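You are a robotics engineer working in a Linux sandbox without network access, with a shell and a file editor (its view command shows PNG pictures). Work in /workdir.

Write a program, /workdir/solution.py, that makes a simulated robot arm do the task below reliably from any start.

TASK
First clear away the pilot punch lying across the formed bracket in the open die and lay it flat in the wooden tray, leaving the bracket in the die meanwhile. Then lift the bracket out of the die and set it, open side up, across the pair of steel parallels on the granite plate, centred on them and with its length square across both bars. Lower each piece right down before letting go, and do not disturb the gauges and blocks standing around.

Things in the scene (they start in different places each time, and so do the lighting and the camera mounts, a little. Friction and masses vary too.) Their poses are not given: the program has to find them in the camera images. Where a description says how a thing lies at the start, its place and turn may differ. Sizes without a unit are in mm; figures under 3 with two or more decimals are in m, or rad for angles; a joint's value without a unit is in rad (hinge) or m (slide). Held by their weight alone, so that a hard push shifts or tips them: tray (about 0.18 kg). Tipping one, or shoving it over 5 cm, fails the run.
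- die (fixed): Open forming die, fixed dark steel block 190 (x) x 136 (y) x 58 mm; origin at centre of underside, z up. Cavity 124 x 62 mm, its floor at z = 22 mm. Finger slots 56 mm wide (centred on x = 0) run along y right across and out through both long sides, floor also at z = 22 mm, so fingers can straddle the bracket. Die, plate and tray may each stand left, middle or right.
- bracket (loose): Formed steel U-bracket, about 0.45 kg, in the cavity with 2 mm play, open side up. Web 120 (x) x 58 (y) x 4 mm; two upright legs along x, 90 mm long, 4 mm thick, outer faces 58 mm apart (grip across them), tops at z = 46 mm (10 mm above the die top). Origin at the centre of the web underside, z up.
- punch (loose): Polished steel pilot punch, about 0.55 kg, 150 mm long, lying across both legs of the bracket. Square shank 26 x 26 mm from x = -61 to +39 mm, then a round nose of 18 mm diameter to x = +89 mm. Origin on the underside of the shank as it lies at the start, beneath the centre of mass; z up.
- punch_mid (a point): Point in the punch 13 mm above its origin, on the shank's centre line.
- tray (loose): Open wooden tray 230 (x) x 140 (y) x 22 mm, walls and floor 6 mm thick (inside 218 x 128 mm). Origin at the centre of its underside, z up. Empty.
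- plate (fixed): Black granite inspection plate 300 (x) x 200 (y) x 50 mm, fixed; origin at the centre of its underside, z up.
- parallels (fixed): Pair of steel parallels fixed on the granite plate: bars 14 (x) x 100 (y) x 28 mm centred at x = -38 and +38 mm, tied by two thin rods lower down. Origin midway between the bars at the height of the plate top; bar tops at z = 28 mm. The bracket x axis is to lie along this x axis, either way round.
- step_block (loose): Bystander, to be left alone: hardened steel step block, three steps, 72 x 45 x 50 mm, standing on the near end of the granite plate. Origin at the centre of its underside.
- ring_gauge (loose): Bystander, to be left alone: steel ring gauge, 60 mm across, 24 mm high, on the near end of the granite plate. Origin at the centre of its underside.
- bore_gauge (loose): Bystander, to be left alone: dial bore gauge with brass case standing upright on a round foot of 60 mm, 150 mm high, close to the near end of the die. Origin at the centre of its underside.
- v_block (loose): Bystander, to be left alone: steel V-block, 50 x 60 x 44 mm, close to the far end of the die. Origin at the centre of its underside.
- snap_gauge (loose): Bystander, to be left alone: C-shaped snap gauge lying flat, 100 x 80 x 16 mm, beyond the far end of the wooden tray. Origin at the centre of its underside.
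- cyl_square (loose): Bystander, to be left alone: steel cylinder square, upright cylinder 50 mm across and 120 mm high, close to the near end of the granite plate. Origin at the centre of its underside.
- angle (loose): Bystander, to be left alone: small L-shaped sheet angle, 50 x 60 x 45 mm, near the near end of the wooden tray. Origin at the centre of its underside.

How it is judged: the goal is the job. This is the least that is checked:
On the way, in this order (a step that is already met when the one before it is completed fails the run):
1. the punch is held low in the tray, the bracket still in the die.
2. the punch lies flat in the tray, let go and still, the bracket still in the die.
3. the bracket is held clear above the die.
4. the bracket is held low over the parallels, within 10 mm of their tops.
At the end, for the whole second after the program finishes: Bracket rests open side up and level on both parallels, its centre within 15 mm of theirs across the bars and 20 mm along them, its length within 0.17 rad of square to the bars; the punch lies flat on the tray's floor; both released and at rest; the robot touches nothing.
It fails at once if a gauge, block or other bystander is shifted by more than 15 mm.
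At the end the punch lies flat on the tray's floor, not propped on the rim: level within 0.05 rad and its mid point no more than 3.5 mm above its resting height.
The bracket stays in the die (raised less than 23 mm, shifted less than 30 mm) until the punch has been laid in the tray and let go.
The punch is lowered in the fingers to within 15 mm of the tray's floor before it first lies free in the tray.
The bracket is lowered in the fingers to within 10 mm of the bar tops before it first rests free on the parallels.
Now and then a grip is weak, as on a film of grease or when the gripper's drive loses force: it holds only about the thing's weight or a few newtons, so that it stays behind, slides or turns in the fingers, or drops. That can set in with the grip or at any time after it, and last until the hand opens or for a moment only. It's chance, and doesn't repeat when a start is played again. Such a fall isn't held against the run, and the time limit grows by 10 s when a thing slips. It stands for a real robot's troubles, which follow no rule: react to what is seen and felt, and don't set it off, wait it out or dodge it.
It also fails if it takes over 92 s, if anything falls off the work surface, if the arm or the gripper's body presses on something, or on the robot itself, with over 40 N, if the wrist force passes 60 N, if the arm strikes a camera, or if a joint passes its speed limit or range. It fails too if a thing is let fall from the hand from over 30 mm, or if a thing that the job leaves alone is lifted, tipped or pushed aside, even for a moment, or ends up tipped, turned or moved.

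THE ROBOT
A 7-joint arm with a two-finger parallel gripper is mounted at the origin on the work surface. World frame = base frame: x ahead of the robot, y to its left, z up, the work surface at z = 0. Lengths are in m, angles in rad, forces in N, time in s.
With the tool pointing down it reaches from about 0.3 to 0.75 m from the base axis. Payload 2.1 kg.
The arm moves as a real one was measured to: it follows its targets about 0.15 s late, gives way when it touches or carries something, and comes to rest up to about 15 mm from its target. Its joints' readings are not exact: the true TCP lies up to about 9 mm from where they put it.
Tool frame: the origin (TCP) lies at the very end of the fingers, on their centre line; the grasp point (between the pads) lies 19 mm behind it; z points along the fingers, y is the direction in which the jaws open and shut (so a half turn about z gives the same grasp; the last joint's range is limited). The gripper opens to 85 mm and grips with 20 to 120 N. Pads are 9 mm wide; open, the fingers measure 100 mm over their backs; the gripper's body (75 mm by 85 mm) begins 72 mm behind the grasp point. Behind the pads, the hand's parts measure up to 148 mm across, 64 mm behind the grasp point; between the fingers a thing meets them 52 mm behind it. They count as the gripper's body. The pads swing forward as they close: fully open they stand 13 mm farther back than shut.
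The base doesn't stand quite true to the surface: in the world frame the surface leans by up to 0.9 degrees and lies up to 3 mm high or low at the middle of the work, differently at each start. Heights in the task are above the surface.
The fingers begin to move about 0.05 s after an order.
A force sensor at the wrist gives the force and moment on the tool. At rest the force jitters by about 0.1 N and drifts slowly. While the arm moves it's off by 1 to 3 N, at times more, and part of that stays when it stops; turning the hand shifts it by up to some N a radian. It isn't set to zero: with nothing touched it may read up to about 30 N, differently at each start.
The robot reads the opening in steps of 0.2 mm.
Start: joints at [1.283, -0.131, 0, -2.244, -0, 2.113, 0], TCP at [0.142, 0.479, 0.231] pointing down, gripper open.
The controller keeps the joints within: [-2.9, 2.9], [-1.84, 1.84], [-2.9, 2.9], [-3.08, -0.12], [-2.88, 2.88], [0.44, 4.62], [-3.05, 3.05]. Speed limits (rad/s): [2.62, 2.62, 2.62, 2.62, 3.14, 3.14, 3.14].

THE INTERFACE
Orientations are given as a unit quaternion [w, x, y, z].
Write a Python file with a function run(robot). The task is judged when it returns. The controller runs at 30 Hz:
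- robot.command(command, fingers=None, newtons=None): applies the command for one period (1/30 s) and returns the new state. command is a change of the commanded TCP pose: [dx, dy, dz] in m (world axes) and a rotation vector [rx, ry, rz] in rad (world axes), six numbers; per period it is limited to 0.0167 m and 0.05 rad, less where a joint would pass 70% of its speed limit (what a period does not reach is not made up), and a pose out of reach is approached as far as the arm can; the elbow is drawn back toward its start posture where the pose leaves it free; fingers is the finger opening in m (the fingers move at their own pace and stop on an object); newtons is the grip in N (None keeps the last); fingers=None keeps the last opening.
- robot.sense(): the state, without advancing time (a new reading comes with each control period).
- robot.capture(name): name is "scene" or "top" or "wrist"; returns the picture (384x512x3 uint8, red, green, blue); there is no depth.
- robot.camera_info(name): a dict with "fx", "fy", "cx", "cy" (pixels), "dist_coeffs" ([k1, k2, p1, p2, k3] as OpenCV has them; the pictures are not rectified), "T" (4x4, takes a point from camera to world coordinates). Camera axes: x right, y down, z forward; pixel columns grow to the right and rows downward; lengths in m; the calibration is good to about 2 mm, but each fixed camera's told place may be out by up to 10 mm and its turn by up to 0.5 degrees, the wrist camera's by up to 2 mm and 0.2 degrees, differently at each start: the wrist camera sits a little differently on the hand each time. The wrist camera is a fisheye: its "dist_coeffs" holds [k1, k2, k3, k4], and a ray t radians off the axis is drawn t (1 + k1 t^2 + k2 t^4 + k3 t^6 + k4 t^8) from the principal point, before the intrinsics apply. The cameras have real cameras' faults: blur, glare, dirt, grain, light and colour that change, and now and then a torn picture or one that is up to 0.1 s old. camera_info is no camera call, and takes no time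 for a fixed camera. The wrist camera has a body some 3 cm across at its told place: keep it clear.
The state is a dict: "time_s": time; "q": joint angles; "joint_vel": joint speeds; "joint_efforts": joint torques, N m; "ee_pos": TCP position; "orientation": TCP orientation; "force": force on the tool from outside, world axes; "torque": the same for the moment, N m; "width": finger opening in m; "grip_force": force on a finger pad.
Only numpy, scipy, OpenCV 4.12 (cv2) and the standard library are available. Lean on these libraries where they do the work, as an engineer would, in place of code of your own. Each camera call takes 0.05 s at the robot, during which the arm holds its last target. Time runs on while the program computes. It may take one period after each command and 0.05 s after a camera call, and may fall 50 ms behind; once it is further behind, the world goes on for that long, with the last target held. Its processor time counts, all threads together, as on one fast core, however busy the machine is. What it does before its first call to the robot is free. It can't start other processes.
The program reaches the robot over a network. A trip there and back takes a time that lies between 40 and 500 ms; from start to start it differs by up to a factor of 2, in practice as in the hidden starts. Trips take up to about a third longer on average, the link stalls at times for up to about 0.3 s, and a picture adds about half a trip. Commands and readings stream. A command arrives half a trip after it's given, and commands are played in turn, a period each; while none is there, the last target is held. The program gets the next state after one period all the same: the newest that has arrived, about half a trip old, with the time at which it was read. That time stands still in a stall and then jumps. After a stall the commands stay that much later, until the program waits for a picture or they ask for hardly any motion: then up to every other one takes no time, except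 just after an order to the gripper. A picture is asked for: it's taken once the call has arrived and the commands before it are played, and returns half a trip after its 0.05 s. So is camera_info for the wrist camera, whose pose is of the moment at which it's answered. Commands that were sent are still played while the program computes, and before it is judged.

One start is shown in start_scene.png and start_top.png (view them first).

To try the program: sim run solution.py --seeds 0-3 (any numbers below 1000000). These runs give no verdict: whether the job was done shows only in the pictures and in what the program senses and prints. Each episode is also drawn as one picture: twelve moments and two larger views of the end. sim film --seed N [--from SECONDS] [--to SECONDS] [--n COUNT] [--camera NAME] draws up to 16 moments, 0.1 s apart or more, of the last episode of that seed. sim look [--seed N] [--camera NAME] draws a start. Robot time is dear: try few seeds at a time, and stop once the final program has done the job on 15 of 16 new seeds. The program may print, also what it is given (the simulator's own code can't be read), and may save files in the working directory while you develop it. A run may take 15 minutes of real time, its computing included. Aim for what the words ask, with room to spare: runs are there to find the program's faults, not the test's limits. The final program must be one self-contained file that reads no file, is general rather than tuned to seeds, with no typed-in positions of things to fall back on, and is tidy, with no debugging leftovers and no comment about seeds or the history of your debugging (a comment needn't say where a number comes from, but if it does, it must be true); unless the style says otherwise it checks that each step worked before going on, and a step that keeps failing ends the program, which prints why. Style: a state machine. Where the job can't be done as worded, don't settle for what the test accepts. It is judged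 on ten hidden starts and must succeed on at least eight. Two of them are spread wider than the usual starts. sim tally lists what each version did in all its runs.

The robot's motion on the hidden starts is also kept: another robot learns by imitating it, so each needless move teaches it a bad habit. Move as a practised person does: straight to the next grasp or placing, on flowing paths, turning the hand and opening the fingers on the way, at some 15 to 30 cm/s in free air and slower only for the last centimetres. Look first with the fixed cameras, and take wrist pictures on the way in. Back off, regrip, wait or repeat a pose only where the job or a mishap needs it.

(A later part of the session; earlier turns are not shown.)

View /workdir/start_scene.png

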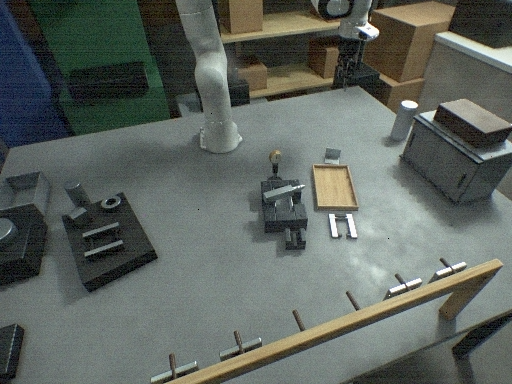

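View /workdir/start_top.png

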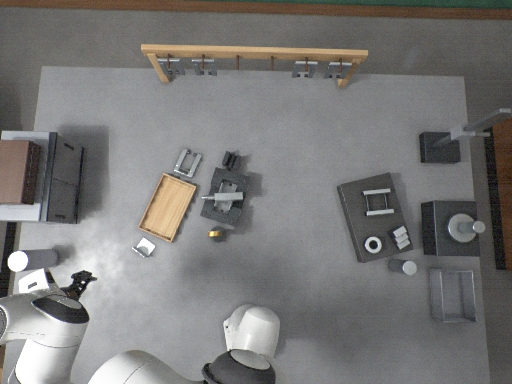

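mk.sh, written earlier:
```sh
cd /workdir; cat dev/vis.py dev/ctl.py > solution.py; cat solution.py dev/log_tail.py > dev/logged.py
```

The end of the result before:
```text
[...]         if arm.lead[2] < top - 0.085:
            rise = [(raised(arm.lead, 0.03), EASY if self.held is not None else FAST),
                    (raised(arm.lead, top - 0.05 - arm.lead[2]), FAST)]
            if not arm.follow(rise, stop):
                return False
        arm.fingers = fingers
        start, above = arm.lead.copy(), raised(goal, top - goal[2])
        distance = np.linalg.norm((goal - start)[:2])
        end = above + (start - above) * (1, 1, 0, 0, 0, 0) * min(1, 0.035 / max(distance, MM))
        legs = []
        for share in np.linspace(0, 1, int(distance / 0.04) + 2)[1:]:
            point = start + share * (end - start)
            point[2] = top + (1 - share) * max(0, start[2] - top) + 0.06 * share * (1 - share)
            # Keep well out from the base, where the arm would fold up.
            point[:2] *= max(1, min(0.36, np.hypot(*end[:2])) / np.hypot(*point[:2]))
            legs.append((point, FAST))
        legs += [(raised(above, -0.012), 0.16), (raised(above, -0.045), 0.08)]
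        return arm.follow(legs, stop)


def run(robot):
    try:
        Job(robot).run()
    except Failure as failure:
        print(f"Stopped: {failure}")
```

```bash
cd /workdir && cat dev/mk.sh && cat -n solution.py | sed -n 1,520p
```

```bash
cd /workdir && cat -n solution.py | sed -n 520,1020p
```

```text
cd /workdir; cat dev/vis.py dev/ctl.py > solution.py; cat solution.py dev/log_tail.py > dev/logged.py
cat dev/logged.py dev/inj.py > dev/injected.py
cat dev/logged.py dev/inj2.py > dev/injected2.py
     1	"""Lay the pilot punch in the tray, then set the formed bracket on the parallels.
     2	
     3	Things are found by fitting box models of them to the edges in the pictures: first in the fixed
     4	cameras, then, on the way in, in the wrist camera. Each piece is lowered until the wrist feels it
     5	land. `Job` is the state machine, `Arm` moves the hand. Lengths are in m unless marked.
     6	"""
     7	import copy
     8	import itertools
     9	from collections import Counter, deque, namedtuple
    10	
    11	import cv2
    12	import numpy as np
    13	from scipy.ndimage import maximum_filter1d
    14	from scipy.spatial.transform import Rotation
    15	
    16	cv2.setNumThreads(1)
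    17	MM = 1e-3
    18	
    19	
    20	# ---------------------------------------------------------------- poses (4x4 matrices)
    21	
    22	def pose(x=0.0, y=0.0, z=0.0, yaw=0.0):
    23	    c, s = np.cos(yaw), np.sin(yaw)
    24	    return np.array([[c, -s, 0, x], [s, c, 0, y], [0, 0, 1, z], [0, 0, 0, 1.0]])
    25	
    26	
    27	def nudged(T, step):
    28	    """T shifted by step[:3] and turned by the rotation vector step[3:], in its own axes."""
    29	    change = pose(*step[:3])
    30	    change[:3, :3] = Rotation.from_rotvec(step[3:]).as_matrix()
    31	    return T @ change
    32	
    33	
    34	def pitched(angle):
    35	    return nudged(np.eye(4), (0, 0, 0, 0, angle, 0))
    36	
    37	
    38	def level(T):
    39	    return pose(*T[:3, 3], yaw_of(T))
    40	
    41	
    42	def apply(T, points):
    43	    return points @ T[:3, :3].T + T[:3, 3]
    44	
    45	
    46	def inverse(T):
    47	    return np.linalg.inv(T)
    48	
    49	
    50	def yaw_of(T):
    51	    return np.arctan2(T[1, 0], T[0, 0])
    52	
    53	
    54	def tilt_of(T):
    55	    return np.arccos(np.clip(T[2, 2], -1, 1))
    56	
    57	
    58	def wrap(angle, period=2 * np.pi):
    59	    return (angle + period / 2) % period - period / 2
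    60	
    61	
    62	def outward_yaw(T):
    63	    """The yaw of the end of T's x axis that points away from the robot's base."""
    64	    bearing = np.arctan2(T[1, 3], T[0, 3])
    65	    return bearing + wrap(yaw_of(T) - bearing, np.pi)
    66	
    67	
    68	# ---------------------------------------------------------------- shapes
    69	
    70	class Shape:
    71	    """A rigid thing as a union of boxes (x0, x1, y0, y1, z0, z1 in mm).
    72	
    73	    `edges` holds its creases and the rims of its `holes` (x, y, z, radius), as short stretches of
    74	    five points each. `levels` are the heights of the faces whose outlines show from above; their
    75	    edges are trusted more than the rest.
    76	    A `plain` shape is one box of even tone, of which only the silhouette shows.
    77	    """
    78	
    79	    def __init__(self, boxes, levels=(), stretch=18, plain=False, holes=()):
    80	        boxes = np.array(boxes, float).reshape(-1, 3, 2)
    81	        self.low, self.high = boxes[..., 0] * MM, boxes[..., 1] * MM
    82	        self.levels = [height * MM for height in levels]
    83	        self.plain = plain
    84	        edges = {}
    85	        for box, axis in itertools.product(boxes if levels else [], range(3)):
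    86	            u, v = (axis + 1) % 3, (axis + 2) % 3
    87	            length = np.ptp(box[axis])
    88	            if length < 8:
    89	                continue
    90	            quadrants = np.zeros((4, 3))
    91	            quadrants[:, [u, v]] = [(-0.2, -0.2), (-0.2, 0.2), (0.2, -0.2), (0.2, 0.2)]
    92	            count = int(np.ceil(length / stretch))
    93	            along = box[axis, 0] + (np.arange(5 * count) + 0.5) * length / (5 * count)
    94	            for a, b, run in itertools.product(box[u], box[v], along.reshape(count, 5)):
    95	                points = np.empty((5, 3))
    96	                points[:, axis], points[:, u], points[:, v] = run, a, b
    97	                probes = (points[:, None] + quadrants)[:, :, None]
    98	                solid = ((probes > boxes[..., 0]) & (probes < boxes[..., 1])).all(3).any(2)
    99	                if (solid.sum(1) % 2 == 1).all():
   100	                    edges[tuple(np.round(points[2]))] = points * MM
   101	        around = np.linspace(0, 2 * np.pi, 30, endpoint=False)
   102	        circle = np.column_stack([np.cos(around), np.sin(around), 0 * around]).reshape(6, 5, 3)
   103	        rims = [arc * MM for *centre, radius in holes for arc in centre + radius * circle]
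   104	        self.edges = np.array([*edges.values(), *rims]).reshape(-1, 5, 3)
   105	        self.outlines = [np.abs(self.edges[..., 2] - height).max(1) < 0.3 * MM
   106	                         for height in self.levels]
   107	        self.trust = np.where(np.any(self.outlines, axis=0) | plain, 1.0, 0.35)
   108	
   109	    def hides(self, T, points, eye):
   110	        """Which of the world points this shape, at pose T, hides from the eye."""
   111	        back = inverse(T)
   112	        start = apply(back, points)[..., None, :]
   113	        ray = apply(back, eye) - start
   114	        ray[np.abs(ray) < 1e-9] = 1e-9
   115	        t0, t1 = (self.low + 0.3 * MM - start) / ray, (self.high - 0.3 * MM - start) / ray
   116	        enter, leave = np.minimum(t0, t1).max(-1), np.maximum(t0, t1).min(-1)
   117	        return (np.maximum(enter, 0) < np.minimum(leave, 1)).any(-1)
   118	
   119	    def silhouette(self, T, eye):
   120	        """The edges of a plain shape at which just one of the two faces is turned to the eye."""
   121	        eye, middle = apply(inverse(T), eye), self.edges[:, 2]
   122	        facing = (np.isclose(middle, self.low) & (eye < self.low)
   123	                  | np.isclose(middle, self.high) & (eye > self.high))
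   124	        return facing.sum(1) == 1
   125	
   126	    def top_under(self, T, points):
   127	        """The height of this shape, at the level pose T, under or over each world point."""
   128	        local = apply(inverse(T), points)[:, None, :2]
   129	        over = ((local > self.low[:, :2]) & (local < self.high[:, :2])).all(2)
   130	        return T[2, 3] + np.where(over, self.high[:, 2], -np.inf).max(1)
   131	
   132	    def template(self, outline, yaw, cell, radius):
   133	        """An outline from above; a cell holds (cos, sin) of twice the edge's direction."""
   134	        flat = apply(pose(yaw=yaw), self.edges[outline])
   135	        dx, dy, _ = (flat[:, -1] - flat[:, 0]).T
   136	        twice = 2 * np.arctan2(dy, dx)
   137	        i, j, _ = np.round(flat / cell).astype(int).T + radius
   138	        template = np.zeros((2 * radius + 1, 2 * radius + 1, 2), np.float32)
   139	        np.add.at(template, (j, i), np.column_stack([np.cos(twice), np.sin(twice)]))
   140	        return template / i.size
   141	
   142	
   143	def mirrored(box, axes):
   144	    """The box and its mirror images in the given axes (0 for x, 1 for y)."""
   145	    boxes = [np.array(box, float).reshape(3, 2)]
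   146	    for axis in axes:
   147	        sign = np.where(np.arange(3) == axis, -1, 1)[:, None]
   148	        boxes += [np.sort(b * sign) for b in boxes]
   149	    return [b.ravel() for b in boxes]
   150	
   151	
   152	DIE = Shape([(-95, 95, -68, 68, 0, 22), *mirrored((28, 95, 31, 68, 22, 58), (0, 1)),
   153	             *mirrored((62, 95, -31, 31, 22, 58), (0,))], levels=[58])
   154	BRACKET = Shape([(-60, 60, -29, 29, 0, 4), *mirrored((-45, 45, 25, 29, 4, 46), (1,))],
   155	                levels=[46, 4], stretch=15, holes=[(-52, 0, 4, 5.5), (52, 0, 4, 5.5)])
   156	PUNCH = Shape([(-61, 39, -13, 13, 0, 26)], levels=[26], stretch=13)  # its shank
   157	END_FOR_END = pose(x=-22 * MM, yaw=np.pi)  # the same shank with the nose at its other end
   158	TRAY = Shape([(-115, 115, -70, 70, 0, 22)], levels=[22], stretch=30, plain=True)
   159	TRAY_WALLS = Shape([(-115, 115, -70, 70, 0, 6), *mirrored((-115, 115, 64, 70, 6, 22), (1,)),
   160	                    *mirrored((109, 115, -64, 64, 6, 22), (0,))])
   161	PLATE = Shape([(-150, 150, -100, 100, 0, 50)], levels=[50], stretch=30, plain=True)
   162	PARALLELS = Shape(mirrored((31, 45, -50, 50, 0, 28), (0,)), levels=[28], stretch=10)
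   163	
   164	
   165	def hand_shape(opening):
   166	    """What the hand covers in the wrist picture, in the tool frame."""
   167	    half = opening / MM / 2
   168	    return Shape([*mirrored((-7, 7, half - 1, half + 9, -55, 0), (1,)),
   169	                  *mirrored((-15, 15, half - 4, half + 36, -100, -52), (1,)),
   170	                  (-16, 16, -45, 45, -125, -80), (-38, 38, -45, 45, -160, -125)])
   171	
   172	
   173	# ---------------------------------------------------------------- vision
   174	
   175	Fit = namedtuple("Fit", "pose score")
   176	PEAKS = 8  # edges of the picture kept for each stretch of a shape's edge
   177	
   178	
   179	class View:
   180	    """One picture with its camera model, and the things known to block its view."""
   181	
   182	    def __init__(self, picture, info, T, fisheye=False, blockers=()):
   183	        self.picture, self.T, self.blockers = picture, T, list(blockers)
   184	        self.lens = cv2.fisheye if fisheye else cv2
   185	        self.K = np.array([[info["fx"], 0, info["cx"]], [0, info["fy"], info["cy"]], [0, 0, 1]])
   186	        self.D = np.asarray(info["dist_coeffs"], float)
   187	        grey = cv2.cvtColor(picture, cv2.COLOR_RGB2GRAY).astype(np.float32)
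   188	        self.shade = cv2.GaussianBlur(np.log(grey + 20), (0, 0), 0.7)
   189	
   190	    def warmth(self):
   191	        """The same view, showing how orange things are in place of how bright."""
   192	        view = copy.copy(self)
   193	        rgb = cv2.GaussianBlur(self.picture.astype(np.float32), (0, 0), 0.7)
   194	        view.shade = 3 * (rgb[..., 0] - rgb[..., 2]) / (rgb.sum(2) + 60)
   195	        return view
   196	
   197	    def project(self, points):
   198	        local = apply(inverse(self.T), points).reshape(-1, 1, 3)
   199	        pixels = self.lens.projectPoints(local, np.zeros(3), np.zeros(3), self.K, self.D)[0]
   200	        return pixels.reshape(*points.shape[:-1], 2)
   201	
   202	    def plan_edges(self, corner, cell, size):
   203	        """Edge directions on a level plane seen from straight above, coded as in `template`."""
   204	        plane = self.T[:3, :3].T @ np.column_stack([(cell, 0, 0), (0, cell, 0),
   205	                                                    corner - self.T[:3, 3]])
   206	        maps = self.lens.initUndistortRectifyMap(self.K, self.D, np.linalg.inv(plane), np.eye(3),
   207	                                                 size, cv2.CV_32FC1)
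   208	        plan = cv2.remap(self.shade, *maps, cv2.INTER_LINEAR, borderMode=cv2.BORDER_REPLICATE)
   209	        plan = cv2.GaussianBlur(plan, (0, 0), 0.6)
   210	        gx, gy = cv2.Sobel(plan, -1, 1, 0) / 8, cv2.Sobel(plan, -1, 0, 1) / 8
   211	        power = gx * gx + gy * gy
   212	        floor = 6 * np.median(power) + 0.02 ** 2
   213	        edges = np.dstack([gy * gy - gx * gx, -2 * gx * gy]) / (power + floor)[..., None]
   214	        for body, at in self.blockers:
   215	            i, j = np.meshgrid(np.arange(1, size[0], 3), np.arange(1, size[1], 3))
   216	            hidden = body.hides(at, corner + cell * np.dstack([i, j, 0 * i]), self.T[:3, 3])
   217	            edges[cv2.resize(hidden.astype(np.uint8), size) > 0] = 0
   218	        return edges
   219	
   220	    def edge_offsets(self, shape, T, others, reach):
   221	        """For each visible stretch of the shape's edges: the edges in the picture within `reach`
   222	        pixels across it (offsets, strengths), its own offset's Jacobian for `nudged`, its trust."""
   223	        points = apply(T, shape.edges)
   224	        seen = apply(inverse(self.T), points[:, 2])[:, 2] > 0.02
   225	        for body, at in [(shape, T), *others, *self.blockers]:
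   226	            seen[seen] = ~body.hides(at, points[seen][:, ::4], self.T[:3, 3]).any(1)
   227	        if shape.plain:
   228	            seen &= shape.silhouette(T, self.T[:3, 3])
   229	        points, trust = points[seen], shape.trust[seen]
   230	        if len(points):
   231	            pixels = self.project(points)
   232	            run = pixels[:, -1] - pixels[:, 0]
   233	            length = np.linalg.norm(run, axis=1)
   234	            keep = (length > 1.5) & ((pixels > 4) & (pixels < (507, 379))).all((1, 2))
   235	            points, pixels, trust = points[keep], pixels[keep], trust[keep]
   236	            run = run[keep] / length[keep, None]
   237	        if not len(points):
   238	            return np.zeros((0, PEAKS)), np.zeros((0, PEAKS)), np.zeros((0, 6)), trust
   239	        normal = run[:, ::-1] * (-1, 1)
   240	
   241	        middle = points[:, 2]
   242	        moved = self.project(middle[:, None] + 1e-4 * np.eye(3)) - pixels[:, 2:3]
   243	        shift = np.einsum("nak,nk->na", moved, normal) / 1e-4
   244	        turn = np.cross(middle - T[:3, 3], shift)
   245	        jacobian = np.hstack([shift @ T[:3, :3], turn @ T[:3, :3]])
   246	
   247	        across = np.arange(-reach - 1, reach + 1.1, 0.5)
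   248	        grid = (pixels[:, :, None] + across[:, None] * normal[:, None, None]).astype(np.float32)
   249	        profile = cv2.remap(self.shade, grid.reshape(-1, len(across), 2), None, cv2.INTER_LINEAR,
   250	                            borderMode=cv2.BORDER_REPLICATE).reshape(len(points), 5, -1).mean(1)
   251	        slope = np.abs(profile[:, 2:] - profile[:, :-2])
   252	        left, mid, right = slope[:, :-2], slope[:, 1:-1], slope[:, 2:]
   253	        # A weak peak beside a strong one is the halo of the camera's sharpening.
   254	        peak = (mid > left) & (mid >= right) & (mid > 0.4 * maximum_filter1d(mid, 11, axis=1))
   255	        offset = across[2:-2] + 0.25 * (right - left) / np.maximum(2 * mid - left - right, 1e-6)
   256	        strength = peak * mid ** 2 / (mid ** 2 + 0.04 ** 2)
   257	        if shape.plain:  # its own edge is stronger than that of its shadow
   258	            strength *= np.sqrt(mid / np.maximum(mid.max(1, keepdims=True), 1e-6))
   259	        strongest = np.argsort(-strength, axis=1)[:, :PEAKS]
   260	        offset, strength = (np.take_along_axis(a, strongest, 1) for a in (offset, strength))
   261	        return offset, strength, jacobian, trust
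   262	
   263	    def nose_contrast(self, T):
   264	        """Contrast across the place of the nose of a punch at pose T; middling if hidden."""
   265	        x, y = np.meshgrid(np.linspace(50, 78, 8), np.linspace(-10, 10, 15))
   266	        points = apply(T, np.dstack([x, y, np.full_like(x, 15)]) * MM)
   267	        seen = np.ones(x.shape[1], bool)
   268	        for body, at in self.blockers:
   269	            seen &= ~body.hides(at, points, self.T[:3, 3]).any(0)
   270	        if seen.sum() < 3:
   271	            return 0.3
   272	        pixels = self.project(points[:, seen]).astype(np.float32)
   273	        profile = np.median(cv2.remap(self.shade, pixels, None, cv2.INTER_LINEAR), axis=1)
   274	        # Both flanks of the nose show, whereas an edge behind it gives one step only.
   275	        return float(np.abs(np.diff(profile)).sum() - 0.8 * abs(profile[-1] - profile[0]))
   276	
   277	
   278	def scan(views, shape, centre, half, cell, count=1, avoid=(), slack=0.0):
   279	    """Best level poses of a shape within `half` of `centre`, by matching its outline.
   280	
   281	    Views after the first may disagree with it by `slack`; `avoid` lists (point, radius).
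   282	    """
   283	    yaws = np.radians(np.arange(-90, 90, 5))
   284	    radius = int(np.linalg.norm(shape.edges[..., :2], axis=2).max() / cell) + 2
   285	    nx, ny = (2 * np.round(np.asarray(half) / cell).astype(int) + 1).tolist()
   286	    xs, ys = (c + cell * (np.arange(n) - n // 2) for c, n in zip(centre, (nx, ny)))
   287	    spread = np.ones((2 * int(slack / cell) + 1,) * 2, np.uint8)
   288	    score = np.zeros((len(yaws), ny, nx), np.float32)
   289	    for height, outline in zip(shape.levels, shape.outlines):
   290	        corner = np.array([xs[0] - radius * cell, ys[0] - radius * cell, centre[2] + height])
   291	        plans = [v.plan_edges(corner, cell, (nx + 2 * radius, ny + 2 * radius)) for v in views]
   292	        for k, yaw in enumerate(yaws):
   293	            template = shape.template(outline, yaw, cell, radius)
   294	            for n, plan in enumerate(plans):
   295	                match = cv2.matchTemplate(plan, template, cv2.TM_CCORR)
   296	                score[k] += cv2.dilate(match, spread) if n else match
   297	    for point, distance in avoid:
   298	        score[:, np.hypot(xs - point[0], ys[:, None] - point[1]) < distance] = -1
   299	    found = []
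   300	    for _ in range(count):
   301	        k, j, i = np.unravel_index(score.argmax(), score.shape)
   302	        found.append(pose(xs[i], ys[j], centre[2], yaws[k]))
   303	        near = np.hypot(xs - xs[i], ys[:, None] - ys[j]) < 0.02
   304	        score[(np.abs(wrap(yaws - yaws[k], np.pi)) < 0.3)[:, None, None] & near] = -1
   305	    return found
   306	
   307	
   308	def fit(views, shape, T, span, others=()):
   309	    """Fit a shape's edges to the views, starting from pose T.
   310	
   311	    `span` says how far each of the six coordinates of `nudged` may be out. A vote over that
   312	    range picks the basin, robust Gauss-Newton steps then settle in it. The score is the share of
   313	    the visible edges found in the pictures.
   314	    """
   315	    span = np.asarray(span, float)
   316	
   317	    def measure(at, reach):
   318	        parts = [view.edge_offsets(shape, at, others, reach) for view in views]
   319	        return [np.concatenate(column) for column in zip(*parts)]
   320	
   321	    def support(offset, strength, shift, sigma):
   322	        return strength * np.exp(-0.5 * ((offset - shift[..., None]) / sigma) ** 2)
   323	
   324	    def shares(jacobian, trust):
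   325	        # The few short edges of a long thing count as much as its many long ones.
   326	        level = jacobian[:, :2]
   327	        leverage = (level @ np.linalg.pinv(level.T @ level) * level).sum(1)
   328	        leverage = np.minimum(leverage, 4 * leverage.mean()) * trust
   329	        return leverage / leverage.sum()
   330	
   331	    jacobian = measure(T, 3)[2]
   332	    if len(jacobian) < 8:
   333	        return Fit(T, 0.0)
   334	    swing = np.percentile(np.abs(jacobian), 80, axis=0) * span
   335	    steps = np.round(swing / 1.8).astype(int)
   336	    while np.prod(2 * steps + 1) > 6000:
   337	        steps[np.argmin(np.where(steps > 0, swing / np.maximum(steps, 1), np.inf))] -= 1
   338	    total = np.zeros(6)
   339	    if steps.any():
   340	        reach = int(min(np.linalg.norm(swing) + 3, 30))
   341	        offset, strength, jacobian, trust = measure(T, reach)
   342	        table = support(offset[:, None], strength[:, None], np.arange(-reach - 3, reach + 4), 1.3)
   343	        axes = [np.arange(-n, n + 1) * s / max(n, 1) for n, s in zip(steps, span)]
   344	        trials = np.stack(np.meshgrid(*axes), -1).reshape(-1, 6)
   345	        column = np.clip(np.round(trials @ jacobian.T).astype(int) + reach + 3, 0, 2 * reach + 6)
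   346	        votes = table.max(2)[np.arange(len(jacobian)), column] @ shares(jacobian, trust)
   347	        total = trials[np.argmax(votes - 0.01 * ((trials / span) ** 2).sum(1))]
   348	
   349	    prior = np.diag(1 / span ** 2)
   350	    for sigma in (1.8, 1.2, 0.8):
   351	        offset, strength, jacobian, trust = measure(nudged(T, total), 5)
   352	        if len(jacobian) < 8:
   353	            return Fit(T, 0.0)
   354	        rows, step = np.arange(len(jacobian)), np.zeros(6)
   355	        for _ in range(5):
   356	            weight = support(offset, strength, jacobian @ step, sigma)
   357	            pick = weight.argmax(1)
   358	            weighted = jacobian.T * weight[rows, pick] * trust
   359	            step = np.linalg.solve(weighted @ jacobian + prior,
   360	                                   weighted @ offset[rows, pick] - prior @ total)
   361	        total = total + step
   362	    found = support(offset, strength, jacobian @ step, 0.8).max(1)
   363	    return Fit(nudged(T, total), float(found @ shares(jacobian, trust)))
   364	
   365	
   366	def best(fits):
   367	    return max(fits, key=lambda f: f.score)
   368	
   369	
   370	# ---------------------------------------------------------------- arm
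   371	
   372	PERIOD = 1 / 30
   373	FAST, BRISK, EASY, SLOW, TOUCH = 0.27, 0.20, 0.14, 0.07, 0.04  # m/s
   374	TURN_RATE = 1.25  # rad/s
   375	PICTURE_AGE = 0.07  # s by which a picture is older than the reading that comes with it
   376	DOWN = np.diag([1.0, -1.0, -1.0, 1.0])
   377	ERROR_SCALE = np.array([1, 1, 1, 0.2, 0.2, 0.2])  # makes metres and radians comparable
   378	
   379	
   380	def hand_pose(place):
   381	    """The tool's pose from its place: x, y, z, lean about world x and y, yaw."""
   382	    T = pose(*place[:3])
   383	    T[:3, :3] = Rotation.from_rotvec([place[3], place[4], 0]).as_matrix()
   384	    return T @ pose(yaw=place[5]) @ DOWN
   385	
   386	
   387	def hand_place(T, near_yaw):
   388	    """The inverse of `hand_pose`, with the yaw unwrapped to lie near `near_yaw`."""
   389	    lean = np.cross([0, 0, 1], -T[:3, 2]) / np.sinc(tilt_of(T @ DOWN) / np.pi)
   390	    yaw = yaw_of(Rotation.from_rotvec(-lean).as_matrix() @ T[:3, :3])
   391	    return np.array([*T[:3, 3], *lean[:2], near_yaw + wrap(yaw - near_yaw)])
   392	
   393	
   394	def raised(place, height):
   395	    return place + (0, 0, height, 0, 0, 0)
   396	
   397	
   398	class Arm:
   399	    """Smooth, drift-corrected motion of the hand.
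   400	
   401	    A lead point runs along straight legs. Its moving average, which rounds the corners and ramps
   402	    the speed, is the reference. The command adds `drag`, the usual effect of joint friction, and
   403	    `trim`, an integrator that takes out the remaining error while `precise` is set.
   404	    """
   405	
   406	    def __init__(self, robot):
   407	        self.robot = robot
   408	        self.place = self.last_gripping = np.zeros(6)
   409	        self.lifts, self.grips = deque(maxlen=6), deque(maxlen=8)
   410	        self.read(robot.sense())
   411	        self.lens = robot.camera_info("wrist")
   412	        self.camera_mount = inverse(hand_pose(self.place)) @ self.lens["T"]
   413	        self.sent, self.trim, self.drag = self.place.copy(), np.zeros(6), np.zeros(6)
   414	        self.precise = False
   415	        self.fingers = self.newtons = None  # orders to go with the next command
   416	        self.rest_at(self.place)
   417	
   418	    def read(self, state):
   419	        self.state = state
   420	        T = pose(*state["ee_pos"])
   421	        T[:3, :3] = Rotation.from_quat(state["orientation"], scalar_first=True).as_matrix()
   422	        self.place = hand_place(T, self.place[5])
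   423	        self.lifts.append(state["force"][2])
   424	        self.grips.append(state["grip_force"])
   425	        if state["grip_force"] > 1:
   426	            self.last_gripping = self.place
   427	
   428	    def upward_force(self, samples=3):
   429	        return float(np.median(list(self.lifts)[-samples:]))
   430	
   431	    def rest_at(self, place):
   432	        """Drop the rest of the motion and hold this place."""
   433	        self.lead = place.copy()
   434	        self.window = deque([place.copy()] * 10, maxlen=10)
   435	        self.trail = deque([place.copy()] * 9, maxlen=9)  # where the lagging arm ought to be
   436	
   437	    def tick(self):
   438	        """One control period."""
   439	        velocity = (self.lead - self.window[0])[:3] / (len(self.window) * PERIOD)
   440	        self.window.append(self.lead.copy())
   441	        reference = np.mean(self.window, axis=0)
   442	        self.trail.append(self.trail[-1] + 0.25 * (reference - self.trail[-1]))
   443	
   444	        # Friction draws a sinking hand in towards the base and leans it; a rising one the reverse.
   445	        pace = np.hypot(np.linalg.norm(velocity), 0.02)
   446	        out_x, out_y = reference[:2] / np.hypot(*reference[:2])
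   447	        drawn = 0.004 + 0.03 * min(pace, 0.2)
   448	        sinking = np.array([drawn * out_x, drawn * out_y, 0, 0.02 * out_y, -0.02 * out_x, 0])
   449	        self.drag += min(0.3, 0.06 + 2 * pace) * (-velocity[2] / pace * sinking - self.drag)
   450	        if not self.precise and pace > 0.05:
   451	            self.trim *= 0.92
   452	
   453	        step = reference + self.drag + self.trim - self.sent
   454	        step /= max(1, np.linalg.norm(step[:3]) / 0.016, np.linalg.norm(step[3:]) / 0.049)
   455	        turn = hand_pose(self.sent + step)[:3, :3] @ hand_pose(self.sent)[:3, :3].T
   456	        self.sent = self.sent + step
   457	        before = self.state["time_s"]
   458	        self.read(self.robot.command([*step[:3], *Rotation.from_matrix(turn).as_rotvec()],
   459	                                     self.fingers, self.newtons))
   460	        self.fingers = self.newtons = None
   461	        if self.precise and self.state["time_s"] > before:
   462	            self.correct_drift()
   463	
   464	    def correct_drift(self):
   465	        """Integrate the distance from the recent path. Lag along the path is not an error."""
   466	        trail = np.array(self.trail) * ERROR_SCALE
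   467	        misses = self.place * ERROR_SCALE - trail
   468	        nearest = np.linalg.norm(misses, axis=1).argmin()
   469	        miss, heading = misses[nearest], np.gradient(trail, axis=0)[nearest]
   470	        if np.linalg.norm(heading) > 0.03 * PERIOD:
   471	            miss = miss - heading * (miss @ heading) / (heading @ heading)
   472	        gain = 2.4 if np.linalg.norm(heading) < 0.11 * PERIOD else 1.0
   473	        trim = self.trim * ERROR_SCALE - gain * PERIOD * np.clip(miss, -0.005, 0.005)
   474	        self.trim = np.clip(trim, -0.02, 0.02) / ERROR_SCALE
   475	
   476	    def follow(self, legs, stop=None):
   477	        """Run the lead point along (place, speed) legs. False if `stop` came true first."""
   478	        elapsed = 0.0
   479	        for goal, speed in legs:
   480	            start, change = self.lead.copy(), goal - self.lead
   481	            duration = max(np.linalg.norm(change[:3]) / speed,
   482	                           np.linalg.norm(change[3:]) / TURN_RATE)
   483	            while elapsed + PERIOD < duration:
   484	                elapsed += PERIOD
   485	                self.lead = start + change * elapsed / duration
   486	                self.tick()
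   487	                if stop and stop():
   488	                    return False
   489	            elapsed -= duration
   490	            self.lead = goal.copy()
   491	        return True
   492	
   493	    def wait(self, seconds, until=None):
   494	        """Let the hand catch up with the lead point. True if `until` came true in time."""
   495	        for _ in range(round(seconds / PERIOD)):
   496	            self.tick()
   497	            if until and until():
   498	                return True
   499	        return False
   500	
   501	    def look(self):
   502	        """A wrist picture, and the hand's pose when it was taken."""
   503	        then, before = self.state["time_s"], self.place
   504	        picture = self.robot.capture("wrist")
   505	        self.read(self.robot.sense())
   506	        share = min(1.0, PICTURE_AGE / max(self.state["time_s"] - then, 1e-3))
   507	        hand = hand_pose(self.place + share * (before - self.place))
   508	        blockers = [(hand_shape(self.state["width"]), hand)]
   509	        return View(picture, self.lens, hand @ self.camera_mount, True, blockers), hand
   510	
   511	
   512	# ---------------------------------------------------------------- the job
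   513	
   514	# width: across the gripped faces; tips: height of the fingertips above the piece's underside;
   515	# opening: of the fingers on the way in and out; middle: of its length, along its x axis.
   516	Piece = namedtuple("Piece", "name shape width height tips opening middle")
   517	PIECES = [Piece("punch", PUNCH, 26 * MM, 26 * MM, 6 * MM, 54 * MM, 14 * MM),
   518	          Piece("bracket", BRACKET, 58 * MM, 46 * MM, 10 * MM, 85 * MM, 0.0)]
   519	
   520	CAVITY_FLOOR, LEG_TOPS, TRAY_FLOOR = 22 * MM, 68 * MM, 6 * MM
```

```text
   520	CAVITY_FLOOR, LEG_TOPS, TRAY_FLOOR = 22 * MM, 68 * MM, 6 * MM
   521	PLATE_TOP, BAR_TOPS = 50 * MM, 28 * MM
   522	CLEAR = 0.18  # whatever hangs lowest travels this high, over the 150 mm bore gauge
   523	GRIP = 60.0  # N
   524	WORK_CENTRE, WORK_HALF = (0.48, 0.0, 0.0), (0.30, 0.58)  # the front of the arm's reach
   525	SEARCH_STEPS = [(0, 0), (0.15, 0), (-0.05, 0.13), (-0.05, -0.13)]  # in the hand's heading
   526	
   527	# How far a pose may be out, in its own axes: x, y, z, then turns about x, y, z.
   528	SNUG = (0.003, 0.003, 0.002, 0.005, 0.005, 0.03)
   529	NEAR = (0.008, 0.008, 0.002, 0.005, 0.005, 0.06)
   530	SCANNED = (0.016, 0.016, 0.002, 0.005, 0.005, 0.07)
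   531	FIRST_LOOK = (0.035, 0.035, 0.014, 0.015, 0.015, 0.06)
   532	LATER_LOOK = (0.025, 0.025, 0.010, 0.012, 0.012, 0.05)
   533	TRAY_LOOK = (0.030, 0.030, 0.001, 0.005, 0.005, 0.08)  # colour is too soft to tell the height
   534	IN_FINGERS = (0.006, 0.002, 0.005, 0.005, 0.03, 0.02)
   535	SLID = (0.008, 0.002, 0.012, 0.005, 0.20, 0.02)
   536	LET_GO = (0.006, 0.004, 0.005, 0.02, 0.06, 0.04)
   537	FALLEN = (0.008, 0.008, 0.012, 0.08, 0.20, 0.08)
   538	
   539	# Least score of a fit: to be believed where the thing is expected, to be believed where it could be
   540	# mistaken for something else, and to need no second thoughts.
   541	SEEN, SURE, CLEAN = 0.45, 0.58, 0.71
   542	TRIES = 5
   543	
   544	
   545	class Failure(Exception):
   546	    pass
   547	
   548	
   549	class Job:
   550	    """The state machine: each state is a method that returns the next state.
   551	
   552	    survey, then for each piece: approach, sight_piece, descend, close, carry, sight_rest, lower,
   553	    release; then withdraw. A mishap leads through regrip, or through search back to approach.
   554	    """
   555	
   556	    def __init__(self, robot):
   557	        self.robot, self.arm = robot, Arm(robot)
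   558	        self.todo = list(PIECES)
   559	        self.at = {}  # the best known pose of each shape
   560	        self.first_top = None  # the top camera's view of the start
   561	        self.top_error = None  # from where the top camera puts things to where the hand finds them
   562	        self.fallen = False  # the piece in work no longer lies as it did at the start
   563	        self.held = None  # its pose in the tool frame
   564	        self.taken_at = None  # the hand's place when it closed
   565	        self.setbacks = Counter()
   566	
   567	    def run(self):
   568	        state = self.survey
   569	        while state:
   570	            state = state()
   571	
   572	    @property
   573	    def piece(self):
   574	        return self.todo[0]
   575	
   576	    def setback(self, why, state):
   577	        """Go on with a repairing state, unless the same has gone wrong too often."""
   578	        message = why.format(self.piece.name)
   579	        self.setbacks[message] += 1
   580	        if self.setbacks[message] >= TRIES:
   581	            raise Failure(f"{message} ({TRIES} times)")
   582	        print(f"{self.arm.state['time_s']:.1f} s, {message}")
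   583	        return state
   584	
   585	    # ------------------------------------------------------------ states
   586	
   587	    def survey(self):
   588	        """Find everything with the fixed cameras."""
   589	        top, scene = self.fixed_view("top"), self.fixed_view("scene")
   590	        found = {}
   591	
   592	        def find(shape, views, *region, rank=lambda f: f.score, **options):
   593	            guesses = scan(views, shape, *region, **options)
   594	            found[shape] = max((fit(views[:1], shape, g, SCANNED) for g in guesses), key=rank)
   595	            self.at[shape] = found[shape].pose
   596	            return found[shape].pose[:3, 3]
   597	
   598	        plate = find(PLATE, [top], WORK_CENTRE, WORK_HALF, 0.006)
   599	        tray = find(TRAY, [top.warmth()], WORK_CENTRE, WORK_HALF, 0.006)
   600	        die = find(DIE, [top, scene], WORK_CENTRE, WORK_HALF, 0.005, count=3, slack=0.02,
   601	                   avoid=[(plate, 0.16), (tray, 0.13)])
   602	        find(PARALLELS, [top], plate + (0, 0, PLATE_TOP), (0.11, 0.11), 0.004, count=2)
   603	        find(PUNCH, [top], die + (0, 0, LEG_TOPS), (0.05, 0.05), 0.003, count=5,
   604	             rank=lambda f: f.score - 5 * self.aside(self.nose_first(top, f.pose)))
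   605	        if min(f.score for f in found.values()) < 0.35:
   606	            return self.setback("the fixed cameras do not show everything", self.survey)
   607	        self.first_top = top
   608	        self.at[BRACKET] = self.at[DIE] @ pose(z=CAVITY_FLOOR)
   609	        self.at[PUNCH] = self.nose_first(top, self.at[PUNCH])
   610	        return self.approach
   611	
   612	    def approach(self):
   613	        """Travel towards the piece, turning the hand and setting the fingers on the way."""
   614	        self.travel(self.grasp_place(), hang=0.0, fingers=self.piece.opening)
   615	        return self.sight_piece
   616	
   617	    def sight_piece(self):
   618	        """Measure the piece with the wrist camera."""
   619	        view, _ = self.arm.look()
   620	        shape = self.piece.shape
   621	        if self.fallen:
   622	            seen = self.find_fallen(view, self.at[shape][:3, 3], 0.04)
   623	        elif self.sight_die(view):
   624	            seen = fit([view], shape, self.at[shape], NEAR if shape is PUNCH else SNUG,
   625	                       self.others(shape))
   626	        else:
   627	            self.arm.wait(0.3)
   628	            return self.setback("the die does not show in the wrist picture", self.sight_piece)
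   629	        if seen.score < (SURE if self.fallen or shape is PUNCH else SEEN):
   630	            return self.setback("the {} is not where it was expected", self.search)
   631	        self.at[shape] = self.nose_first(view, seen.pose) if shape is PUNCH else seen.pose
   632	        return self.descend
   633	
   634	    def descend(self):
   635	        """Go down around the piece."""
   636	        arm = self.arm
   637	        goal, free = self.grasp_place(), arm.upward_force(6)
   638	        sunk = self.piece.height - self.tips_height()
   639	
   640	        def blocked():
   641	            return arm.upward_force() - free > 9
   642	
   643	        def there():
   644	            return (np.abs(arm.place - goal)[:3] < 3.5 * MM).all()
   645	
   646	        arm.precise = True
   647	        if arm.follow([(raised(goal, sunk + 0.025), BRISK), (raised(goal, sunk), EASY),
   648	                       (goal, SLOW)], blocked):
   649	            arm.wait(1.2, lambda: there() or blocked())
   650	        arm.precise = False
   651	        if blocked():
   652	            arm.rest_at(raised(arm.place, 2 * MM))
   653	            if arm.place[2] - goal[2] > max(sunk - 8 * MM, 3 * MM):
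   654	                return self.setback("the fingers met something beside the {}", self.search)
   655	        return self.close
   656	
   657	    def close(self):
   658	        """Close the fingers on the piece."""
   659	        arm, piece = self.arm, self.piece
   660	        widths = deque(maxlen=3)
   661	
   662	        def closed():
   663	            widths.append(arm.state["width"])
   664	            return len(widths) == 3 and np.ptp(widths) < 0.5 * MM and widths[0] < piece.width + MM
   665	
   666	        arm.fingers, arm.newtons = 0.0, GRIP
   667	        if not arm.wait(1.5, closed) or self.lost():
   668	            return self.setback("the fingers did not close on the {}", self.search)
   669	        # The pads square the piece up; it keeps its place along them and its pitch.
   670	        lying = inverse(hand_pose(arm.place)) @ self.at[piece.shape]
   671	        square = pose(lying[0, 3], 0, lying[2, 3], 0 if lying[0, 0] > 0 else np.pi) @ DOWN
   672	        self.held = square @ pitched(np.arcsin(lying[2, 0]))
   673	        # Stay where the closing fingers have drawn the hand, so as not to drag the piece sideways.
   674	        arm.rest_at(np.array([*arm.place[:2], *arm.lead[2:]]))
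   675	        self.taken_at = arm.lead.copy()
   676	        return self.carry
   677	
   678	    def carry(self):
   679	        """Lift the piece straight out and take it towards its resting place."""
   680	        arm = self.arm
   681	        free = arm.upward_force()
   682	
   683	        def snagged():
   684	            return arm.place[2] < 0.12 and free - arm.upward_force() > 35
   685	
   686	        def weak_at_lift_off():
   687	            return (np.linalg.norm((arm.place - self.taken_at)[:3]) < 8 * MM
   688	                    and max(list(arm.grips)[-2:]) < 0.6 * GRIP)
   689	
   690	        lowest = apply(self.held, self.piece.shape.edges)[..., 2].max()
   691	        if self.travel(self.rest_place(), lowest,
   692	                       lambda: self.lost() or snagged() or weak_at_lift_off()):
   693	            return self.sight_rest
   694	        if self.lost():
   695	            return self.setback("the {} slipped from the fingers", self.search)
   696	        if snagged():
   697	            arm.rest_at(arm.place)
   698	            return self.setback("the {} snagged on being lifted", self.search)
   699	        return self.setback("the grip on the {} went weak", self.regrip)
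   700	
   701	    def regrip(self):
   702	        """Stay down with the piece, and open the fingers to take it afresh."""
   703	        arm = self.arm
   704	        arm.rest_at(self.taken_at)
   705	        arm.wait(1.0, lambda: self.taken_at[2] + 4 * MM > arm.place[2])
   706	        arm.fingers = self.piece.opening
   707	        arm.wait(1.0, lambda: arm.state["width"] > self.piece.width + 8 * MM)
   708	        arm.wait(1.0, lambda: self.taken_at[2] + 4 * MM > arm.place[2])
   709	        return self.close
   710	
   711	    def sight_rest(self):
   712	        """Measure the resting place, and how the piece now sits in the fingers."""
   713	        view, hand = self.arm.look()
   714	        if self.lost():
   715	            return self.setback("the {} slipped from the fingers", self.search)
   716	        self.sight_held(view, hand)
   717	        sight_support = self.sight_tray if self.piece.shape is PUNCH else self.sight_parallels
   718	        if not sight_support(view):
   719	            self.arm.wait(0.3)
   720	            return self.setback("the {}'s resting place does not show", self.sight_rest)
   721	        return self.lower
   722	
   723	    def lower(self):
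   724	        """Lower the piece until its support carries it."""
   725	        arm = self.arm
   726	        goal, hanging = self.rest_place(), arm.upward_force(6)
   727	        dip = 0.08 * np.sin(tilt_of(hand_pose(goal) @ self.held))
   728	
   729	        def borne():
   730	            return arm.upward_force() - hanging
   731	
   732	        def landed():
   733	            # A piece that has turned in the fingers lands early, on one end: press it level.
   734	            return borne() > (18 if arm.place[2] - goal[2] > 0.012 else 7.5)
   735	
   736	        arm.precise = True
   737	        if not arm.follow([(raised(goal, 0.05 + dip), BRISK), (raised(goal, 0.022 + dip), EASY)],
   738	                          lambda: borne() > 9 or self.lost()):
   739	            arm.rest_at(np.array([*goal[:2], arm.place[2], *goal[3:]]))
   740	        arm.follow([(raised(goal, -0.034), TOUCH)], lambda: landed() or self.lost())
   741	        arm.precise = False
   742	        if self.lost():
   743	            return self.setback("the {} slipped from the fingers", self.search)
   744	        arm.rest_at(np.array([*goal[:2], arm.place[2] - 5 * MM, *goal[3:]]))
   745	        # Unseen, the piece may have slid down by as much as the pads overlapped it.
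   746	        if borne() < 3 or arm.place[2] - goal[2] > self.piece.height - self.piece.tips + 6 * MM:
   747	            return self.setback("the {} did not come down on its resting place", self.carry)
   748	        return self.release
   749	
   750	    def release(self):
   751	        """Let go, and check that the piece lies as it should."""
   752	        arm, piece = self.arm, self.piece
   753	        arm.fingers = piece.opening
   754	        if not arm.wait(1.5, lambda: arm.state["width"] > piece.width + 8 * MM):
   755	            return self.setback("the fingers did not let go of the {}", self.release)
   756	        self.at[piece.shape], self.held = level(hand_pose(arm.place) @ self.held), None
   757	        if not any(self.well_placed(arm.look()[0]) for _ in range(2)):
   758	            return self.setback("the {} does not lie as it should", self.search)
   759	        self.todo.pop(0)
   760	        self.fallen = False
   761	        return self.approach if self.todo else self.withdraw
   762	
   763	    def withdraw(self):
   764	        self.arm.follow([(raised(self.arm.lead, 0.10), BRISK)])
   765	        self.arm.wait(0.4)
   766	        print("Done: the punch is in the tray and the bracket on the parallels.")
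   767	
   768	    def search(self):
   769	        """Open the hand and look for the piece around the spot where it was last felt or seen."""
   770	        arm, shape = self.arm, self.piece.shape
   771	        # A piece that slips flies on some way along the hand's path.
   772	        last = self.at[shape][:2, 3] if self.held is None else (arm.last_gripping + arm.lead)[:2] / 2
   773	        spot = pose(*last, CLEAR + self.at[DIE][2, 3], arm.lead[5])
   774	        arm.fingers, self.fallen, self.held = self.piece.opening, True, None
   775	        if arm.lead[2] < spot[2, 3] - 0.03:
   776	            arm.wait(0.2)
   777	            arm.follow([(raised(arm.lead, spot[2, 3] - 0.03 - arm.lead[2]), BRISK)])
   778	        for step in SEARCH_STEPS:
   779	            point = apply(spot, np.array([*step, 0]))
   780	            point[:2] *= np.clip(np.hypot(*point[:2]), 0.33, 0.73) / np.hypot(*point[:2])
   781	            arm.follow([(np.array([*point, 0, 0, arm.lead[5]]), BRISK)])
   782	            arm.wait(0.45)
   783	            view, _ = arm.look()
   784	            if np.linalg.norm((point - self.at[TRAY][:3, 3])[:2]) < 0.18:
   785	                self.sight_tray(view)
   786	            seen = self.find_fallen(view, point, 0.19)
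   787	            if seen.score > SURE + 0.05:
   788	                self.at[shape] = seen.pose
   789	                return self.approach
   790	        raise Failure(f"the {self.piece.name} is not to be found lying so that it can be taken")
   791	
   792	    # ------------------------------------------------------------ seeing and feeling
   793	
   794	    def lost(self):
   795	        """The fingers have closed on nothing, or no longer press on anything."""
   796	        return self.arm.state["width"] < self.piece.width - 12 * MM or max(self.arm.grips) < 0.3
   797	
   798	    def fixed_view(self, name):
   799	        info = self.robot.camera_info(name)
   800	        return View(self.robot.capture(name), info, info["T"])
   801	
   802	    def others(self, shape):
   803	        """What may hide the shape. The tray is open and hides nothing."""
   804	        return [(other, at) for other, at in self.at.items() if other not in (shape, TRAY)]
   805	
   806	    def ground(self, points):
   807	        """The height of the known things, the piece apart, at each point."""
   808	        things = [*self.others(self.piece.shape), (TRAY_WALLS, self.at[TRAY])]
   809	        tops = np.max([shape.top_under(at, points) for shape, at in things], axis=0)
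   810	        return np.maximum(tops, self.at[DIE][2, 3])
   811	
   812	    def move_along(self, new_pose, *shapes):
   813	        """Put the first shape at a new pose; the others keep their poses relative to it."""
   814	        change = new_pose @ inverse(self.at[shapes[0]])
   815	        for shape in shapes:
   816	            self.at[shape] = level(change @ self.at[shape])
   817	
   818	    def aside(self, punch):
   819	        """Distance of the punch's centre of mass from the die's centre line: small as long as it
   820	        lies across both legs."""
   821	        return abs((inverse(self.at[DIE]) @ punch)[1, 3])
   822	
   823	    def nose_first(self, view, shank):
   824	        """The punch's pose from its shank's, which is the same end for end."""
   825	        def merit(T):
   826	            return view.nose_contrast(T) - (0 if self.fallen else 20 * self.aside(T))
   827	
   828	        return max([shank, shank @ END_FOR_END], key=merit)
   829	
   830	    def sight_die(self, view):
   831	        """Measure the die, and with it what lies in it. The first time, its shift is also the
   832	        best guess at the top camera's error everywhere else."""
   833	        first = self.top_error is None
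   834	        seen = fit([view], DIE, self.at[DIE], FIRST_LOOK if first else LATER_LOOK, self.others(DIE))
   835	        if seen.score < SEEN:
   836	            return False
   837	        if first:
   838	            self.top_error = pose(*(seen.pose - self.at[DIE])[:3, 3])
   839	            for shape in (TRAY, PLATE, PARALLELS):
   840	                self.at[shape] = self.top_error @ self.at[shape]
   841	        self.move_along(level(seen.pose), DIE, *(piece.shape for piece in self.todo))
   842	        return True
   843	
   844	    def sight_held(self, view, hand):
   845	        """Update the piece's pose in the fingers, where it may have slid or turned."""
   846	        shape, gripped = self.piece.shape, hand @ self.held
   847	        seen = fit([view], shape, gripped, IN_FINGERS)
   848	        if seen.score < CLEAN:
   849	            pads = pose(z=self.piece.height - 8 * MM)
   850	            slips = [pose(z=-slide) for slide in np.arange(0.01, self.piece.height - 0.01, 0.012)]
   851	            slips += [pads @ pitched(pitch) @ inverse(pads) for pitch in np.linspace(-0.9, 0.9, 6)]
   852	            slipped = best(fit([view], shape, gripped @ slip, SLID) for slip in slips)
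   853	            if slipped.score > max(SURE, seen.score + 0.08):
   854	                seen = slipped
   855	        if seen.score > SEEN:
   856	            self.held = inverse(hand) @ seen.pose
   857	        self.at[shape] = hand @ self.held
   858	
   859	    def sight_tray(self, view):
   860	        """Measure the tray by its colour. A fallen piece may have knocked it well aside."""
   861	        view, others = view.warmth(), self.others(TRAY)
   862	        seen = fit([view], TRAY, self.at[TRAY], TRAY_LOOK, others)
   863	        if self.fallen or seen.score < SURE:
   864	            guesses = scan([view], TRAY, self.at[TRAY][:3, 3], (0.08, 0.08), 0.005, 2)
   865	            seen = best([seen, *(fit([view], TRAY, guess, TRAY_LOOK, others) for guess in guesses)])
   866	        if seen.score > SEEN:
   867	            self.move_along(seen.pose, TRAY)
   868	        return seen.score > SEEN
   869	
   870	    def sight_parallels(self, view):
   871	        """The held bracket hides them: measure the plate, on which the top camera has placed them."""
   872	        seen = fit([view], PLATE, self.at[PLATE], LATER_LOOK, self.others(PLATE))
   873	        if seen.score > SEEN:
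   874	            self.move_along(seen.pose, PLATE, PARALLELS)
   875	        return seen.score > SEEN
   876	
   877	    def well_placed(self, view):
   878	        shape = self.piece.shape
   879	        seen = fit([view], shape, self.at[shape], LET_GO)
   880	        if seen.score < CLEAN:
   881	            sunk = self.at[shape] @ pose(z=self.rest_pose()[2, 3] - self.at[shape][2, 3])
   882	            seen = best([seen, fit([view], shape, sunk, FALLEN)])
   883	        if seen.score < SEEN or tilt_of(seen.pose) > 0.1:
   884	            return False
   885	        self.at[shape] = seen.pose
   886	        if shape is PUNCH:
   887	            ends = apply(inverse(self.at[TRAY]) @ seen.pose, np.array([(-61, 0, 0), (89, 0, 0)]) * MM)
   888	            return (np.abs(ends[:, :2]) < (105 * MM, 50 * MM)).all()
   889	        bars = fit([view], PARALLELS, self.at[PARALLELS], (0.012, 0.012, *SNUG[2:]),
   890	                   [(shape, seen.pose)])
   891	        lie = inverse(bars.pose if bars.score > 0.55 else self.at[PARALLELS]) @ seen.pose
   892	        return (abs(lie[0, 3]) < 12 * MM and abs(lie[1, 3]) < 16 * MM
   893	                and abs(wrap(yaw_of(lie), np.pi)) < 0.13)
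   894	
   895	    def find_fallen(self, view, centre, reach):
   896	        """The best fit of the piece lying on anything within `reach` of a point."""
   897	        shape, table = self.piece.shape, self.at[DIE][2, 3]
   898	        guesses = [guess for height in (0.003, CAVITY_FLOOR, PLATE_TOP, 0.073) for guess in
   899	                   scan([view], shape, (*centre[:2], table + height), (reach, reach), 0.004, 3)]
   900	        fits = [fit([view], shape, guess, FALLEN) for guess in guesses]
   901	        return best(Fit(f.pose, f.score - self.doubt(view, f.pose)) for f in fits)
   902	
   903	    def doubt(self, view, at):
   904	        """How unlikely it is that the piece lies at this pose: it would float or be sunk in
   905	        something, it is a punch without a nose, or the like lay there at the start."""
   906	        shape = self.piece.shape
   907	        points = apply(at, shape.edges).reshape(-1, 3)
   908	        gaps = points[:, 2] - self.ground(points)
   909	        doubt = 15 * max(0.0, gaps.min() - 0.014, -np.percentile(gaps, 10) - 0.010)
   910	        if shape is PUNCH:
   911	            nose = max(view.nose_contrast(at), view.nose_contrast(at @ END_FOR_END))
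   912	            doubt += 0.5 * max(0.0, 0.5 - nose)
   913	        if np.linalg.norm((at - self.at[DIE])[:2, 3]) > 0.04:
   914	            before = fit([self.first_top], shape, inverse(self.top_error) @ at, NEAR)
   915	            doubt += max(0.0, before.score - 0.55)
   916	        return doubt
   917	
   918	    # ------------------------------------------------------------ planning
   919	
   920	    def rest_pose(self):
   921	        """The middle of the piece's resting place."""
   922	        if self.piece.shape is PUNCH:
   923	            return self.at[TRAY] @ pose(z=TRAY_FLOOR)
   924	        return self.at[PARALLELS] @ pose(z=BAR_TOPS)
   925	
   926	    def tips_height(self):
   927	        """Of the fingertips above the piece's underside: higher if it has fallen beside a rim."""
   928	        piece, at = self.piece, self.at[self.piece.shape]
   929	        if not self.fallen:
   930	            return piece.tips
   931	        reach = piece.opening / 2 + 8 * MM
   932	        across = np.linspace(-reach, reach, 41)
   933	        ground = self.ground(apply(at, np.outer(across, (0, 1, 0))))
   934	        rim = ground.max() - np.median(ground[np.abs(across) < piece.width / 2]) + 3 * MM
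   935	        return rim if piece.tips < rim < piece.height - 6 * MM else piece.tips
   936	
   937	    def grasp_place(self):
   938	        """Over the centre of mass, with the yaw that takes least turning now and in carrying."""
   939	        at = self.at[self.piece.shape]
   940	        tips = apply(at, np.array([0, 0, self.tips_height()]))
   941	        bearing, later = np.arctan2(tips[1], tips[0]), outward_yaw(self.rest_pose())
   942	        options = [yaw for yaw in outward_yaw(at) + np.pi * np.arange(-1, 2)
   943	                   if abs(yaw - bearing) < 2.6]
   944	        yaw = min(options, key=lambda yaw: 1.2 * abs(yaw - self.arm.lead[5]) + abs(yaw - later))
   945	        return np.array([*tips, 0, 0, yaw])
   946	
   947	    def rest_place(self):
   948	        """Where the hand must be for the piece to lie in its resting place. The hand leans to make
   949	        up for a piece that has turned in the fingers."""
   950	        rest = self.rest_pose()
   951	        yaw = outward_yaw(rest)
   952	        upright = hand_pose([0, 0, 0, 0, 0, yaw]) @ self.held
   953	        pitch = -np.arcsin(upright[2, 0])
   954	        made_up = np.clip(pitch, -0.35, 0.35) if abs(pitch) > 0.08 else 0.0
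   955	        lying = pose(*rest[:3, 3], yaw + (0 if self.held[0, 0] > 0 else np.pi))
   956	        lying = lying @ pose(x=-self.piece.middle)
   957	        lean = made_up * -lying[:2, 1]
   958	        return np.array([*apply(lying, inverse(self.held)[:3, 3]), *lean, yaw])
   959	
   960	    def travel(self, goal, hang, stop=None, fingers=None):
   961	        """Arc up and over, and start down towards the goal, slowly enough there for a picture.
   962	
   963	        `hang` is how far the load reaches below the fingertips. False if `stop` came true.
   964	        """
   965	        arm = self.arm
   966	        top = CLEAR + hang + self.at[DIE][2, 3]
   967	        if arm.lead[2] < top - 0.085:
   968	            rise = [(raised(arm.lead, 0.03), EASY if self.held is not None else FAST),
   969	                    (raised(arm.lead, top - 0.05 - arm.lead[2]), FAST)]
   970	            if not arm.follow(rise, stop):
   971	                return False
   972	        arm.fingers = fingers
   973	        start, above = arm.lead.copy(), raised(goal, top - goal[2])
   974	        distance = np.linalg.norm((goal - start)[:2])
   975	        end = above + (start - above) * (1, 1, 0, 0, 0, 0) * min(1, 0.035 / max(distance, MM))
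   976	        legs = []
   977	        for share in np.linspace(0, 1, int(distance / 0.04) + 2)[1:]:
   978	            point = start + share * (end - start)
   979	            point[2] = top + (1 - share) * max(0, start[2] - top) + 0.06 * share * (1 - share)
   980	            # Keep well out from the base, where the arm would fold up.
   981	            point[:2] *= max(1, min(0.36, np.hypot(*end[:2])) / np.hypot(*point[:2]))
   982	            legs.append((point, FAST))
   983	        legs += [(raised(above, -0.012), 0.16), (raised(above, -0.045), 0.08)]
   984	        return arm.follow(legs, stop)
   985	
   986	
   987	def run(robot):
   988	    try:
   989	        Job(robot).run()
   990	    except Failure as failure:
   991	        print(f"Stopped: {failure}")
```

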